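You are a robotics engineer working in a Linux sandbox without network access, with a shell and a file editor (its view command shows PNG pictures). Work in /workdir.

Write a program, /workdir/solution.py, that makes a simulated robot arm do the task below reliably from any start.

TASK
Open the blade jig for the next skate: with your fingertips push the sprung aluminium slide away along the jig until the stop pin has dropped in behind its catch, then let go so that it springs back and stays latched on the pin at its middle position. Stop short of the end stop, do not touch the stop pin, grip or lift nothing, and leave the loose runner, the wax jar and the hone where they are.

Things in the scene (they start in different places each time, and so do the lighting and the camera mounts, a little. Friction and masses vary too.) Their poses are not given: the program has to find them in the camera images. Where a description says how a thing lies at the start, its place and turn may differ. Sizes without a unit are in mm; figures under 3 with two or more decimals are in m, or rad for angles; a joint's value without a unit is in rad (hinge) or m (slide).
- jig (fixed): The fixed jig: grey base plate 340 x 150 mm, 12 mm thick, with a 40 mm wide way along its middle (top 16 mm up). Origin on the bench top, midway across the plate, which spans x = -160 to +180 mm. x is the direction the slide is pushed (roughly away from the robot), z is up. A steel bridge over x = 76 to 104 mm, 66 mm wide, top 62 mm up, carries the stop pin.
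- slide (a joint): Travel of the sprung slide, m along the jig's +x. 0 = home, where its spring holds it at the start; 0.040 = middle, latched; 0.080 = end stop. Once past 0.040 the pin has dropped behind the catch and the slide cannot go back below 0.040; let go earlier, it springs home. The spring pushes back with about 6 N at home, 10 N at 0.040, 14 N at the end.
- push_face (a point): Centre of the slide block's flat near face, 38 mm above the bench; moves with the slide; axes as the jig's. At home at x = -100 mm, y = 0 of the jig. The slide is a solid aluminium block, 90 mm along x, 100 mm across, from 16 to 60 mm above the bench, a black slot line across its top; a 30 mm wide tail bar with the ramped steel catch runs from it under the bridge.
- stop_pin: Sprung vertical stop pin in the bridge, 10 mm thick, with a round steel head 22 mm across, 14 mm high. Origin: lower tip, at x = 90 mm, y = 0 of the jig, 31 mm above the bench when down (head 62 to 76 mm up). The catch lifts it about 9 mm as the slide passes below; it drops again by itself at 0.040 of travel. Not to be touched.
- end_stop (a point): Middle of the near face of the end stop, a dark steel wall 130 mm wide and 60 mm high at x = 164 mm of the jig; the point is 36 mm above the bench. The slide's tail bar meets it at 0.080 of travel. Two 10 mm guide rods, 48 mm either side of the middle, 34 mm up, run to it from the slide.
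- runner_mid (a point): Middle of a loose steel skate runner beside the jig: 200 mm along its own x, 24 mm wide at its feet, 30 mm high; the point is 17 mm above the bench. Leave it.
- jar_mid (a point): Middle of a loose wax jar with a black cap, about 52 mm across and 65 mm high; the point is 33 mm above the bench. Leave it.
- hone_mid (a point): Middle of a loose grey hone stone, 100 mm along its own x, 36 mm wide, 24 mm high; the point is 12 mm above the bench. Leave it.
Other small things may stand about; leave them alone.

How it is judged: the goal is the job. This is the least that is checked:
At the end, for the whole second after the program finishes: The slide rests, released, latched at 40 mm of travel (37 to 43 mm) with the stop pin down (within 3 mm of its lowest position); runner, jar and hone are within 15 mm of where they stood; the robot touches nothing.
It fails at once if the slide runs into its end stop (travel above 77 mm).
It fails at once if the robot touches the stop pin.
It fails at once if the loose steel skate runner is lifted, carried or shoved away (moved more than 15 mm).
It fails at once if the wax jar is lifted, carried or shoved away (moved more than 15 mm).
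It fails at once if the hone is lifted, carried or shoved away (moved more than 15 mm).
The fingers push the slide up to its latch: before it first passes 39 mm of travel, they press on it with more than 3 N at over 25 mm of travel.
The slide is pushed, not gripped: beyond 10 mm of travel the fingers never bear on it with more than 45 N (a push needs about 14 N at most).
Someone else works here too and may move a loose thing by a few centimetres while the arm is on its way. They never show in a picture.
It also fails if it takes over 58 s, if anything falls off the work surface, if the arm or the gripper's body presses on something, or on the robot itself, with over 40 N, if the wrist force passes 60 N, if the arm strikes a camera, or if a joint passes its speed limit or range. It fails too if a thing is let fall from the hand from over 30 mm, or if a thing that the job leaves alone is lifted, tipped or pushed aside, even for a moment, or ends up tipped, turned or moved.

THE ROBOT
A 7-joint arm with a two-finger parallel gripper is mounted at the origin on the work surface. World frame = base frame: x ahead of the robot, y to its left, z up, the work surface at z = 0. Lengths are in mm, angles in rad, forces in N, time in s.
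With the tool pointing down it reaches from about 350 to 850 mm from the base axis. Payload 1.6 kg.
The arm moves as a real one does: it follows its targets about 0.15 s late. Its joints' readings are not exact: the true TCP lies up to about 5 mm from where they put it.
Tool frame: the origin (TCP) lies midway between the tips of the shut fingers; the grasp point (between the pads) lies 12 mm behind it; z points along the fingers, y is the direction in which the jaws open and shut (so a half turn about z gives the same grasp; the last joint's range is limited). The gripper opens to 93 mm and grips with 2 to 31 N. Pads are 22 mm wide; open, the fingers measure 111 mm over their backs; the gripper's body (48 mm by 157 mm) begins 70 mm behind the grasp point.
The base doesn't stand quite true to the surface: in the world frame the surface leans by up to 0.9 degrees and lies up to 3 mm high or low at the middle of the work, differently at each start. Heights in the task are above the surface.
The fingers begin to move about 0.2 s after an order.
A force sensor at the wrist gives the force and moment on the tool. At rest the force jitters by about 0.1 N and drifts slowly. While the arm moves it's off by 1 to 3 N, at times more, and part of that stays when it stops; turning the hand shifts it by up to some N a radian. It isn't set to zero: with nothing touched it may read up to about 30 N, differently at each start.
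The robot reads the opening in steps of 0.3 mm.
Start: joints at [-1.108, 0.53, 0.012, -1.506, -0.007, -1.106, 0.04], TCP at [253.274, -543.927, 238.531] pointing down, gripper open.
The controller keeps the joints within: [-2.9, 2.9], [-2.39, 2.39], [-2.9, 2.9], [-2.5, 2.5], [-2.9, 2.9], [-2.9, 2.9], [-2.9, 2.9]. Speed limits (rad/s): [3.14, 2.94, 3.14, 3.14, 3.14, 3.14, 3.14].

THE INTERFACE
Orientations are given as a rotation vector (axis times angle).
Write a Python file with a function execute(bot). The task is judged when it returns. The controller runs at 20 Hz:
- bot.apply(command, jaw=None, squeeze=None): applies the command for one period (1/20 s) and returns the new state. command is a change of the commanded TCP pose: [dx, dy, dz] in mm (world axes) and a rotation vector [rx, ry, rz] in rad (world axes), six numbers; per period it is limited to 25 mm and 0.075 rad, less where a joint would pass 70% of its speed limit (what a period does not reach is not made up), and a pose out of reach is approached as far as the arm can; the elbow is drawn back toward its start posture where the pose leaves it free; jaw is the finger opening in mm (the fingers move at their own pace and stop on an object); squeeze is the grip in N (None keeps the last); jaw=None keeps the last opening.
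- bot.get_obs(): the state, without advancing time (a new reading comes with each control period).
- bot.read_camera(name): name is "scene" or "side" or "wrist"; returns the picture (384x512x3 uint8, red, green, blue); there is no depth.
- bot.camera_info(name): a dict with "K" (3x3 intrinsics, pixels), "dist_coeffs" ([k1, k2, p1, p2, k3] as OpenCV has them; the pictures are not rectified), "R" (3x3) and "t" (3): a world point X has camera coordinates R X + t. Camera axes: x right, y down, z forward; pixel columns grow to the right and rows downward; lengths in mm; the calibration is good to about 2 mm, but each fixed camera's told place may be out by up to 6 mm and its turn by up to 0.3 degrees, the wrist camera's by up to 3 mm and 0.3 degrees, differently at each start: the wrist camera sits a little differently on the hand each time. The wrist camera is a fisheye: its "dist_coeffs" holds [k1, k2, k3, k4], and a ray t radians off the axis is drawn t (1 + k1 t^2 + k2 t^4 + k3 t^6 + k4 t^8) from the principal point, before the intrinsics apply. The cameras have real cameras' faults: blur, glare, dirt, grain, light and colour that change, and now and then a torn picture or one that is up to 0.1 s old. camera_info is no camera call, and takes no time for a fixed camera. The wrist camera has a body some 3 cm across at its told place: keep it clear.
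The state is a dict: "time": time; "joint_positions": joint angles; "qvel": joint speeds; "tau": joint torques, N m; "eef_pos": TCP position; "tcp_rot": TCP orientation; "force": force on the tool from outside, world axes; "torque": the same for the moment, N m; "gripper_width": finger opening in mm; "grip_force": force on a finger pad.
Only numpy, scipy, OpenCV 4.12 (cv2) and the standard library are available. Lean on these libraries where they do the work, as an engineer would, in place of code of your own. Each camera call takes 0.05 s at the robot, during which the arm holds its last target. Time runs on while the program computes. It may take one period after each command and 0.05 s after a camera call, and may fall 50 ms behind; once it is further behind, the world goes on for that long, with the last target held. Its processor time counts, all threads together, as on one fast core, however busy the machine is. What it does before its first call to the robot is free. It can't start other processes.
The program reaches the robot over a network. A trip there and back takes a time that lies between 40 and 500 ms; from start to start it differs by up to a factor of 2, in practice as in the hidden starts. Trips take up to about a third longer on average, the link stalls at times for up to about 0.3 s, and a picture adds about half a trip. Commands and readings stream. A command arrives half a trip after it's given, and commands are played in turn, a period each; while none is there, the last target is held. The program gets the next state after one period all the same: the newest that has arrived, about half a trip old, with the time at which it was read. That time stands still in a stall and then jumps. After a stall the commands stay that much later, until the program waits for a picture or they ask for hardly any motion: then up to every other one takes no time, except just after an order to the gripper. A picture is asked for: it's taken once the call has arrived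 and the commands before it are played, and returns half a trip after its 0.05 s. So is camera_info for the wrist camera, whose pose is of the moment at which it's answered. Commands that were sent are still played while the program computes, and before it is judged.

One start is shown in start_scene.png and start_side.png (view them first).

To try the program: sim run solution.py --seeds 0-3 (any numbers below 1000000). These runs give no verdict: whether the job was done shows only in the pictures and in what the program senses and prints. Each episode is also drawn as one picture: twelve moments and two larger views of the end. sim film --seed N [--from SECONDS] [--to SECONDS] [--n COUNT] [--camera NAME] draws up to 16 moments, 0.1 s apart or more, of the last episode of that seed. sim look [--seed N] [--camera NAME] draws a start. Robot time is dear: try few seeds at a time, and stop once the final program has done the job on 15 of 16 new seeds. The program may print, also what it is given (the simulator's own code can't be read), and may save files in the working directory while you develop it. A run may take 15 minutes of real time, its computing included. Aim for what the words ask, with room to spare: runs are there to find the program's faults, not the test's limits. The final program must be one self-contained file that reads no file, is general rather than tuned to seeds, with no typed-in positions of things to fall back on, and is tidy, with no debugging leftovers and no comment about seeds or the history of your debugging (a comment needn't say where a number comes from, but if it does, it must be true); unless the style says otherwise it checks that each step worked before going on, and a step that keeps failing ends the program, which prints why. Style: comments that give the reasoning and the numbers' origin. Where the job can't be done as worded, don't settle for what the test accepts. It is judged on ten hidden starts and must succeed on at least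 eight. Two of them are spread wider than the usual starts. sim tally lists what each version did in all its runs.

View /workdir/start_scene.png

View /workdir/start_side.png

```bash
cd /workdir; ls -la; sim --help; sim run --help; sim look --help; nproc; python3 -c "import cv2,scipy,matplotlib; print(1)"
```

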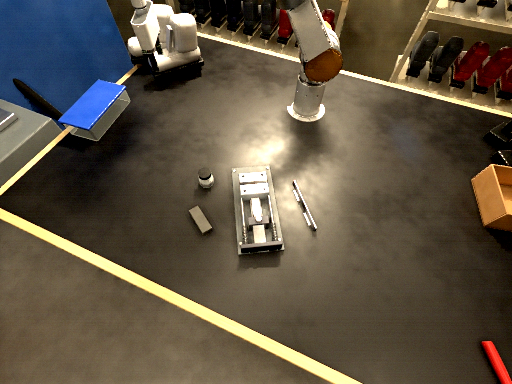

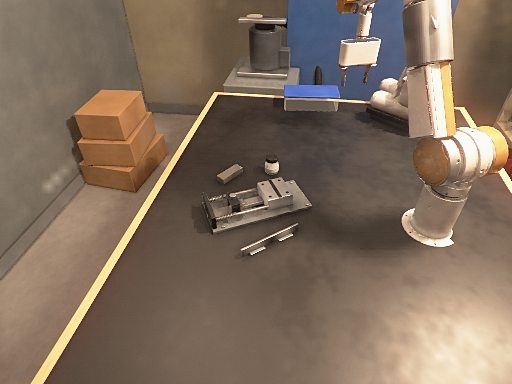

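```text
total 572
drwxr-xr-x  3 agent agent   4096 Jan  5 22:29 .
drwxr-xr-x 23 root  root    4096 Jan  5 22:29 ..
drwxr-xr-x  2 agent agent   4096 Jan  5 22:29 pics
-rw-r--r--  1 agent agent 320991 Jan  1  1970 start_scene.png
-rw-r--r--  1 agent agent 249112 Jan  1  1970 start_side.png
usage: sim [-h] {run,look,film,tally} ...

positional arguments:
  {run,look,film,tally}

options:
  -h, --help            show this help message and exit
usage: sim run [-h] [--seeds SEEDS] [--film] program

positional arguments:
  program

options:
  -h, --help     show this help message and exit
  --seeds SEEDS
  --film
usage: sim look [-h] [--seed SEED] [--camera CAMERA]

options:
  -h, --help       show this help message and exit
  --seed SEED
  --camera CAMERA
4
Traceback (most recent call last):
  File "<string>", line 1, in <module>
    import cv2,scipy,matplotlib; print(1)
    ^^^^^^^^^^^^^^^^^^^^^^^^^^^
ModuleNotFoundError: No module named 'matplotlib'
```

```bash
cd /workdir; for s in 0 1 2 3 4 5 6 7; do sim look --seed $s --camera scene; sim look --seed $s --camera side; done; sim look --seed 0 --camera wrist; ls pics
```

```text
picture: /workdir/pics/look_1.png
picture: /workdir/pics/look_2.png
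picture: /workdir/pics/look_3.png
picture: /workdir/pics/look_4.png
picture: /workdir/pics/look_5.png
picture: /workdir/pics/look_6.png
picture: /workdir/pics/look_7.png
picture: /workdir/pics/look_8.png
picture: /workdir/pics/look_9.png
picture: /workdir/pics/look_10.png
picture: /workdir/pics/look_11.png
picture: /workdir/pics/look_12.png
picture: /workdir/pics/look_13.png
picture: /workdir/pics/look_14.png
picture: /workdir/pics/look_15.png
picture: /workdir/pics/look_16.png
picture: /workdir/pics/look_17.png
look_1.png
look_10.png
look_11.png
look_12.png
look_13.png
look_14.png
look_15.png
look_16.png
look_17.png
look_2.png
look_3.png
look_4.png
look_5.png
look_6.png
look_7.png
look_8.png
look_9.png
```

```bash
cd /workdir; python3 -c "
import cv2,numpy as np
im=[cv2.imread(f'pics/look_{i}.png') for i in range(1,17)]
print(im[0].shape)
cv2.imwrite('m.png',np.vstack([np.hstack(im[i:i+4]) for i in range(0,16,4)]))"
```

View /workdir/m.png

View /workdir/pics/look_17.png

```text
(384, 512, 3)
```

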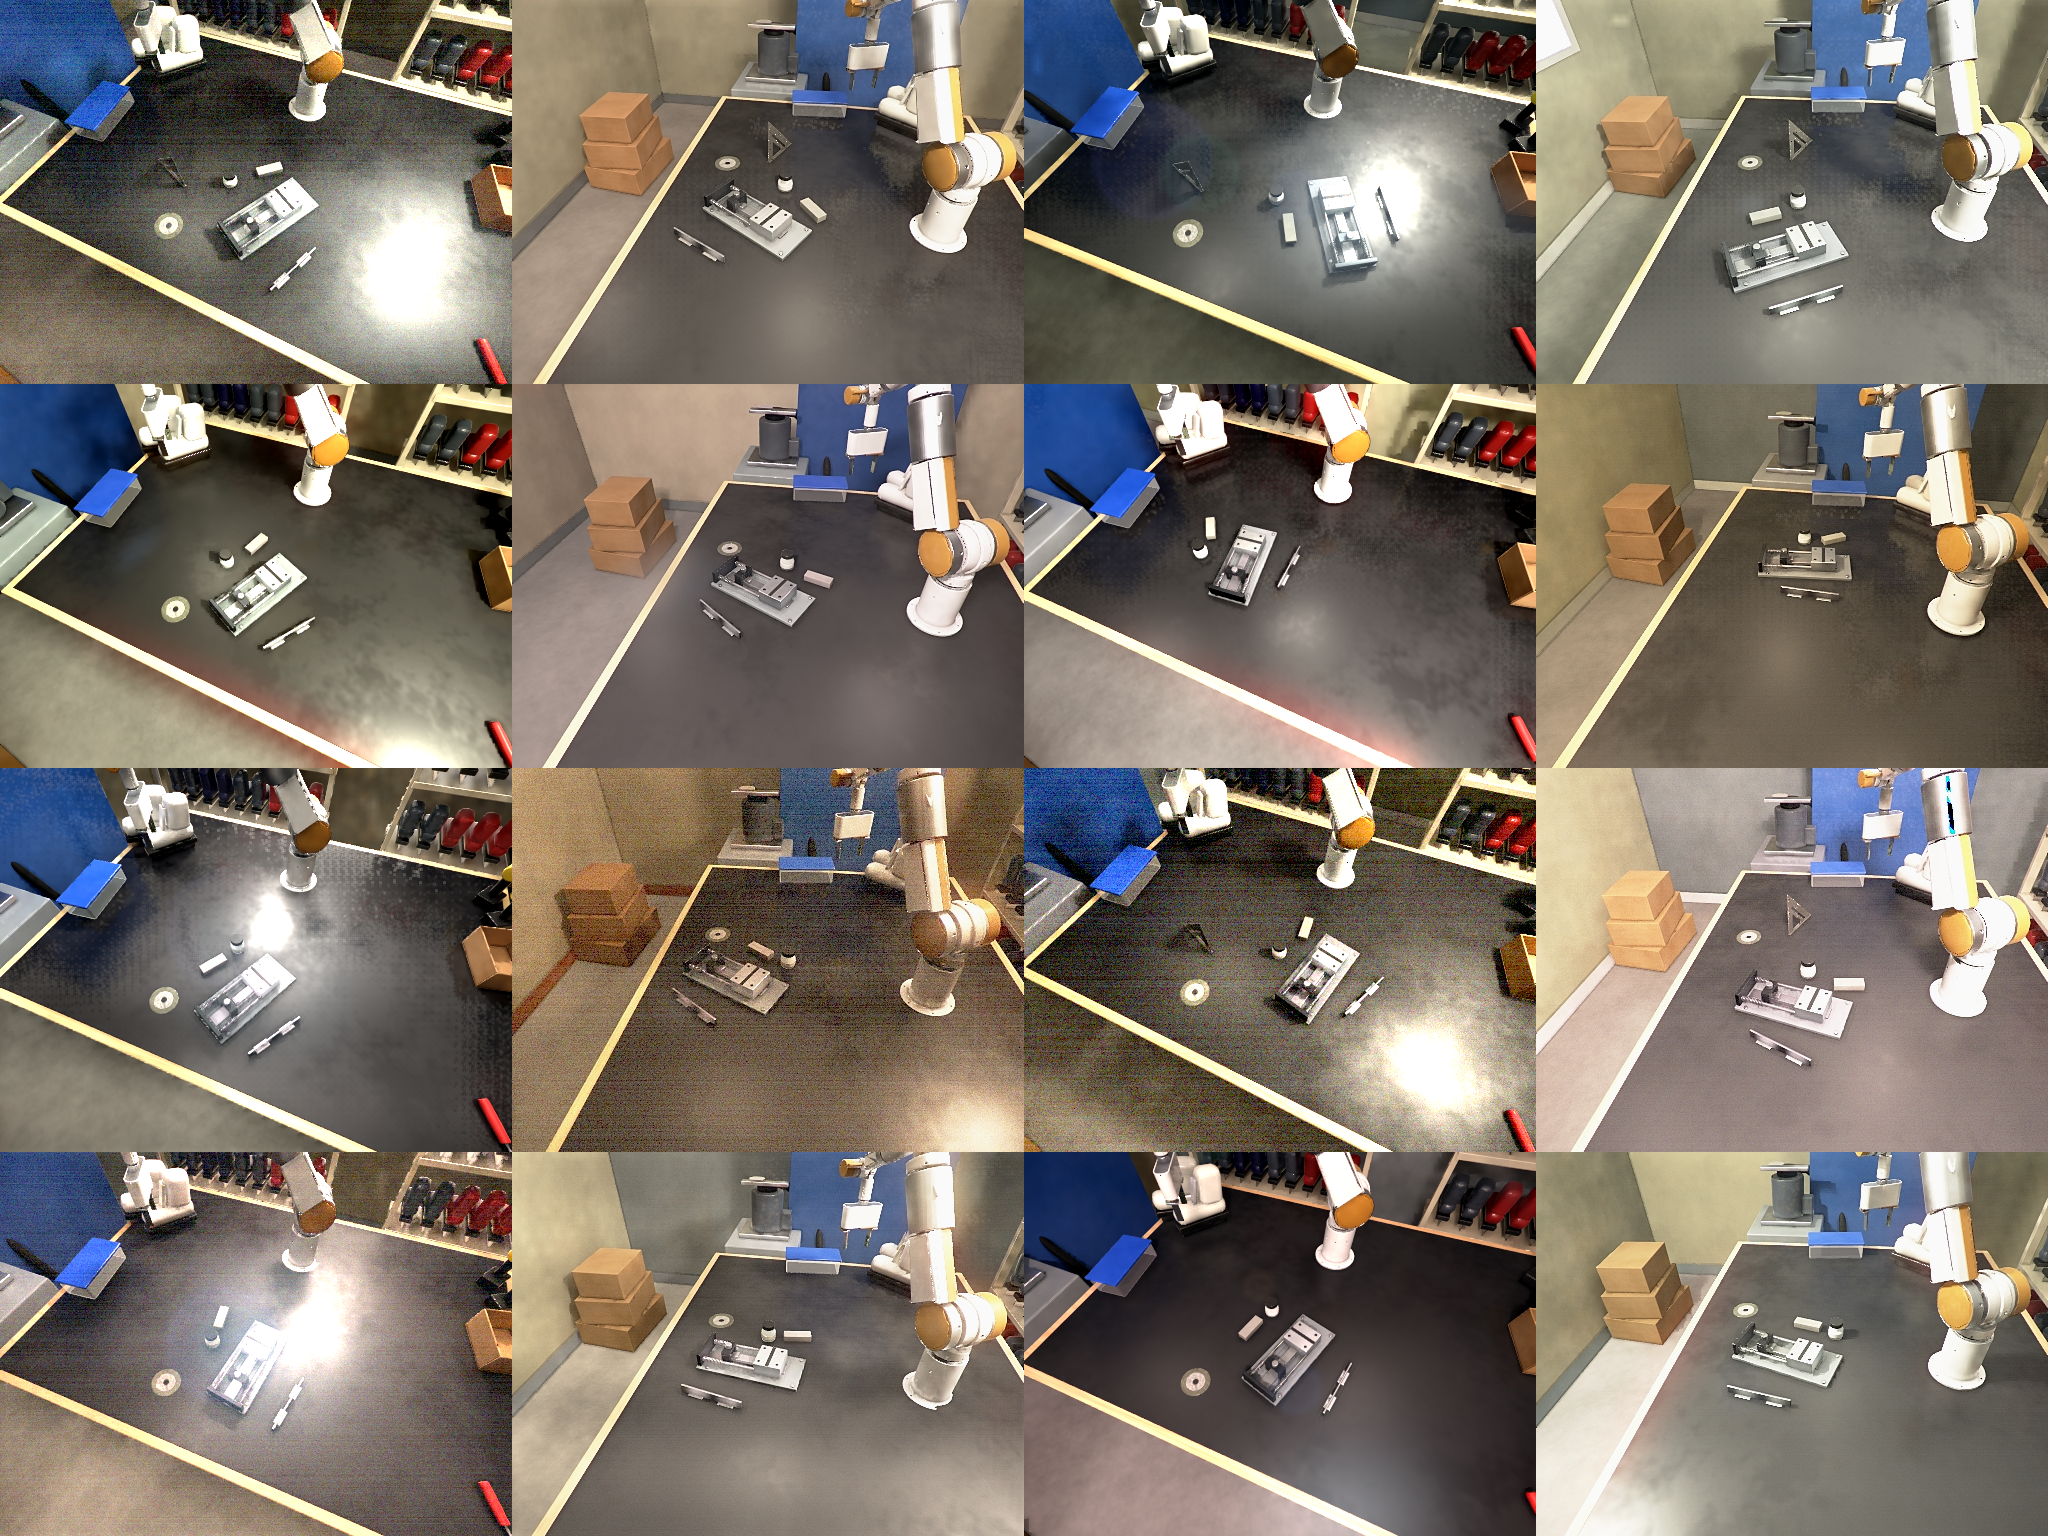

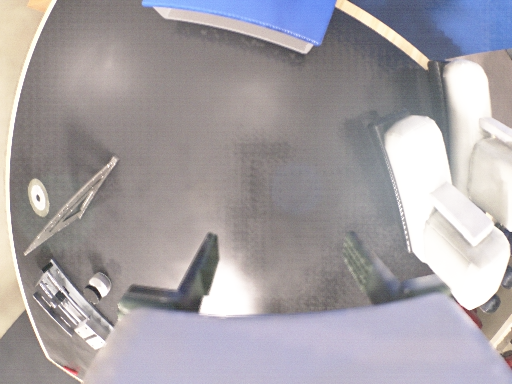

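```bash
cd /workdir; mkdir -p data; cat > survey.py <<'E'
import numpy as np, pickle, time
from scipy.spatial.transform import Rotation as Rot
def execute(bot):
    np.set_printoptions(precision=3,suppress=True)
    rec=[]
    def snap(n):
        im=bot.read_camera(n); ci=bot.camera_info(n); o=bot.get_obs(); rec.append((n,im,ci,o)); return ci
    o=bot.get_obs(); print(o)
    for n in ['scene','side','wrist']:
        ci=snap(n); print(n,ci,-np.array(ci['R']).T@ci['t'],bot.get_obs()['time'])
    snap('scene');snap('side')
    p=np.array(o['eef_pos']);R=Rot.from_rotvec(o['tcp_rot']); print(R.as_matrix())
    def go(q,dyaw,n):
        nonlocal p
        s=np.linspace(0,1,n+1); s=s*s*(3-2*s)
        for d in np.diff(s): bot.apply(np.r_[(q-p)*d,0,0,dyaw*d],jaw=0)
        p=np.array(q,float)
        for i in range(15): o=bot.apply(np.zeros(6))
        print(o)
    go(np.array([450,-300,280]),0.5,30)
    go(np.array([470,0,220]),0.6,30); snap('wrist');snap('wrist')
    go(np.array([450,0,140]),0,20); snap('wrist');snap('side');snap('scene')
    pickle.dump(rec,open('data/survey_%d.pkl'%(int(rec[0][1].sum())%100000),'wb'))
E
sim run survey.py --seeds 0-1; ls -ltr data
```

```text
seed 0: ran (12.24 s)
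  peaks (forces smoothed over 0.04 s; joint_speed as a share of its limit): {'wrist_N': 0.63, 'joint_speed': 0.16}
  printed:
    {'time': 0.0, 'joint_positions': array([-1.108,  0.53 ,  0.012, -1.506, -0.007, -1.106,  0.04 ]), 'qvel': array([-0.001, -0.   , -0.001,  0.   ,  0.   ,  0.001,  0.   ]), 'tau': array([ -0.204, -31.314,  -1.271,   9.565,  -0.429,   0.012,   0.053]), 'eef_pos': array([ 253.326, -543.867,  238.495]), 'tcp_rot': array([-2.649,  1.689, -0.   ]), 'force': array([  8.02 ,  15.484, -25.941]), 'torque': array([ 0.48 , -0.031,  0.129]), 'grip_force': 0.0, 'gripper_width': 93.174}
    scene {'K': array([[263.04,   0.  , 255.5 ],
           [  0.  , 263.04, 191.5 ],
           [  0.  ,   0.  ,   1.  ]]), 'dist_coeffs': array([-0.008,  0.01 ,  0.   ,  0.   ,  0.   ]), 'R': array([[-0.398,  0.917,  0.015],
           [ 0.792,  0.352, -0.499],
           [-0.463, -0.187, -0.867]]), 't': array([ 232.55 , -378.697, 1219.606])} [956.794 148.285 864.572] 0.2583
    side {'K': array([[345.691,   0.   , 259.223],
           [  0.   , 345.253, 191.729],
           [  0.   ,   0.   ,   1.   ]]), 'dist_coeffs': array([-0.056,  0.064,  0.001,  0.001, -0.021]), 'R': array([[-0.987, -0.157,  0.015],
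           [-0.112,  0.627, -0.771],
           [ 0.112, -0.763, -0.637]]), 't': array([ 523.484,  127.824, 1087.289])} [409.956 831.771 782.73 ] 0.6167
    wrist {'K': array([[240.323,   0.   , 260.121],
           [  0.   , 240.413, 197.177],
           [  0.   ,   0.   ,   1.   ]]), 'dist_coeffs': array([-0.025,  0.004, -0.004,  0.001]), 'R': array([[-0.907, -0.422,  0.   ],
           [-0.401,  0.864,  0.304],
           [-0.129,  0.276, -0.953]]), 't': array([ 15.983, 532.058, 580.411])} [ 302.756 -612.983  390.908] 1.2833
    [[ 0.422 -0.907  0.   ]
     [-0.907 -0.422  0.   ]
     [-0.    -0.    -1.   ]]
    {'time': 4.2667, 'joint_positions': array([-0.63 ,  0.372,  0.111, -1.64 , -0.045, -1.132,  0.128]), 'qvel': array([ 0.04 ,  0.007, -0.05 ,  0.011,  0.021, -0.   , -0.021]), 'tau': array([  1.831, -21.562,  -1.632,   9.589,  -0.107,  -0.208,  -0.075]), 'eef_pos': array([ 449.623, -300.459,  279.981]), 'tcp_rot': array([ 2.984, -0.982, -0.   ]), 'force': array([  6.928,  15.566, -25.991]), 'torque': array([ 0.385, -0.041,  0.075]), 'grip_force': 0.0, 'gripper_width': 0.5860000000000001}
    {'time': 6.5167, 'joint_positions': array([-0.074,  0.306,  0.15 , -1.923, -0.057, -0.916,  0.139]), 'qvel': array([ 0.072,  0.014, -0.086,  0.019,  0.031,  0.001, -0.034]), 'tau': array([  1.765, -18.015,  -1.432,   8.592,  -0.097,   0.111,  -0.018]), 'eef_pos': array([469.834,  -0.485, 220.069]), 'tcp_rot': array([ 3.141, -0.056,  0.   ]), 'force': array([  5.776,  14.734, -26.151]), 'torque': array([ 0.272, -0.135, -0.018]), 'grip_force': 0.0, 'gripper_width': 0.5860000000000001}
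    {'time': 9.45, 'joint_positions': array([ 0.029,  0.414,  0.022, -2.04 , -0.014, -0.688,  0.095]), 'qvel': array([ 0.035,  0.012, -0.045,  0.017,  0.028,  0.   , -0.028]), 'tau': array([  1.783, -20.515,  -1.996,   7.051,   0.01 ,   0.132,  -0.128]), 'eef_pos': array([449.61 ,  -0.085, 140.149]), 'tcp_rot': array([ 3.141, -0.055,  0.   ]), 'force': array([  5.707,  14.699, -25.882]), 'torque': array([ 0.264, -0.124, -0.015]), 'grip_force': 0.0, 'gripper_width': 0.5860000000000001}
seed 1: ran (10.67 s)
  peaks (forces smoothed over 0.04 s; joint_speed as a share of its limit): {'wrist_N': 0.62, 'joint_speed': 0.16}
  printed:
    {'time': 0.0, 'joint_positions': array([-1.108,  0.531,  0.012, -1.506, -0.007, -1.106,  0.04 ]), 'qvel': array([-0.001, -0.   ,  0.001,  0.001,  0.   ,  0.001,  0.   ]), 'tau': array([  0.263, -29.207,  -1.093,   9.611,  -0.353,   0.028,   0.052]), 'eef_pos': array([ 253.298, -543.849,  238.037]), 'tcp_rot': array([-2.649,  1.688,  0.001]), 'force': array([  2.325, -14.711,  -6.688]), 'torque': array([ 0.035, -0.   ,  0.003]), 'grip_force': 0.0, 'gripper_width': 93.174}
    scene {'K': array([[263.04,   0.  , 255.5 ],
           [  0.  , 263.04, 191.5 ],
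           [  0.  ,   0.  ,   1.  ]]), 'dist_coeffs': array([-0.008,  0.01 ,  0.   ,  0.   ,  0.   ]), 'R': array([[-0.338,  0.941,  0.009],
           [ 0.803,  0.293, -0.519],
           [-0.491, -0.168, -0.855]]), 't': array([ 193.27 , -394.831, 1196.433])} [969.527 134.755 816.428] 0.175
    side {'K': array([[345.691,   0.   , 259.223],
           [  0.   , 345.253, 191.729],
           [  0.   ,   0.   ,   1.   ]]), 'dist_coeffs': array([-0.056,  0.064,  0.001,  0.001, -0.021]), 'R': array([[-0.992, -0.126, -0.004],
           [-0.077,  0.632, -0.771],
           [ 0.1  , -0.765, -0.637]]), 't': array([ 526.633,  100.617, 1112.121])} [419.104 853.252 787.777] 0.4417
    wrist {'K': array([[240.323,   0.   , 260.121],
           [  0.   , 240.413, 197.177],
           [  0.   ,   0.   ,   1.   ]]), 'dist_coeffs': array([-0.025,  0.004, -0.004,  0.001]), 'R': array([[-0.907, -0.422,  0.   ],
           [-0.401,  0.864,  0.305],
           [-0.129,  0.277, -0.952]]), 't': array([ 15.964, 531.853, 580.347])} [ 302.779 -613.07   390.378] 0.825
    [[ 0.422 -0.907 -0.   ]
     [-0.907 -0.422  0.001]
     [-0.001 -0.    -1.   ]]
    {'time': 3.5583, 'joint_positions': array([-0.627,  0.372,  0.106, -1.639, -0.043, -1.133,  0.126]), 'qvel': array([ 0.039,  0.008, -0.049,  0.011,  0.02 , -0.002, -0.02 ]), 'tau': array([  2.034, -21.212,  -1.423,   9.78 ,  -0.126,  -0.256,  -0.093]), 'eef_pos': array([ 449.777, -300.326,  280.484]), 'tcp_rot': array([ 2.984, -0.981, -0.   ]), 'force': array([  2.88 , -13.829,  -6.82 ]), 'torque': array([ 0.021,  0.042, -0.093]), 'grip_force': 0.0, 'gripper_width': 0.5860000000000001}
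    {'time': 5.8, 'joint_positions': array([-0.069,  0.306,  0.143, -1.921, -0.054, -0.918,  0.136]), 'qvel': array([ 0.069,  0.013, -0.084,  0.018,  0.031,  0.002, -0.033]), 'tau': array([  1.917, -17.8  ,  -1.222,   8.716,  -0.12 ,   0.015,  -0.005]), 'eef_pos': array([469.934,  -0.365, 220.5  ]), 'tcp_rot': array([ 3.141, -0.056,  0.   ]), 'force': array([  2.815, -13.263,  -6.51 ]), 'torque': array([-0.029,  0.083, -0.198]), 'grip_force': 0.0, 'gripper_width': 0.5860000000000001}
    {'time': 8.35, 'joint_positions': array([ 0.033,  0.414,  0.017, -2.037, -0.011, -0.69 ,  0.092]), 'qvel': array([ 0.034,  0.01 , -0.044,  0.012,  0.027,  0.   , -0.028]), 'tau': array([  1.981, -20.366,  -1.926,   7.153,   0.035,   0.098,  -0.041]), 'eef_pos': array([449.904,  -0.082, 140.531]), 'tcp_rot': array([ 3.141, -0.055,  0.   ]), 'force': array([  2.966, -13.289,  -6.463]), 'torque': array([-0.027,  0.083, -0.192]), 'grip_force': 0.0, 'gripper_width': 0.5860000000000001}
seed 0 drawn, picture: /workdir/pics/film_2_0.png
seed 1 drawn, picture: /workdir/pics/film_2_1.png
2 run
total 11544
-rw-r--r-- 1 agent agent 5907705 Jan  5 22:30 survey_27699.pkl
-rw-r--r-- 1 agent agent 5907705 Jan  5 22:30 survey_45381.pkl
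```

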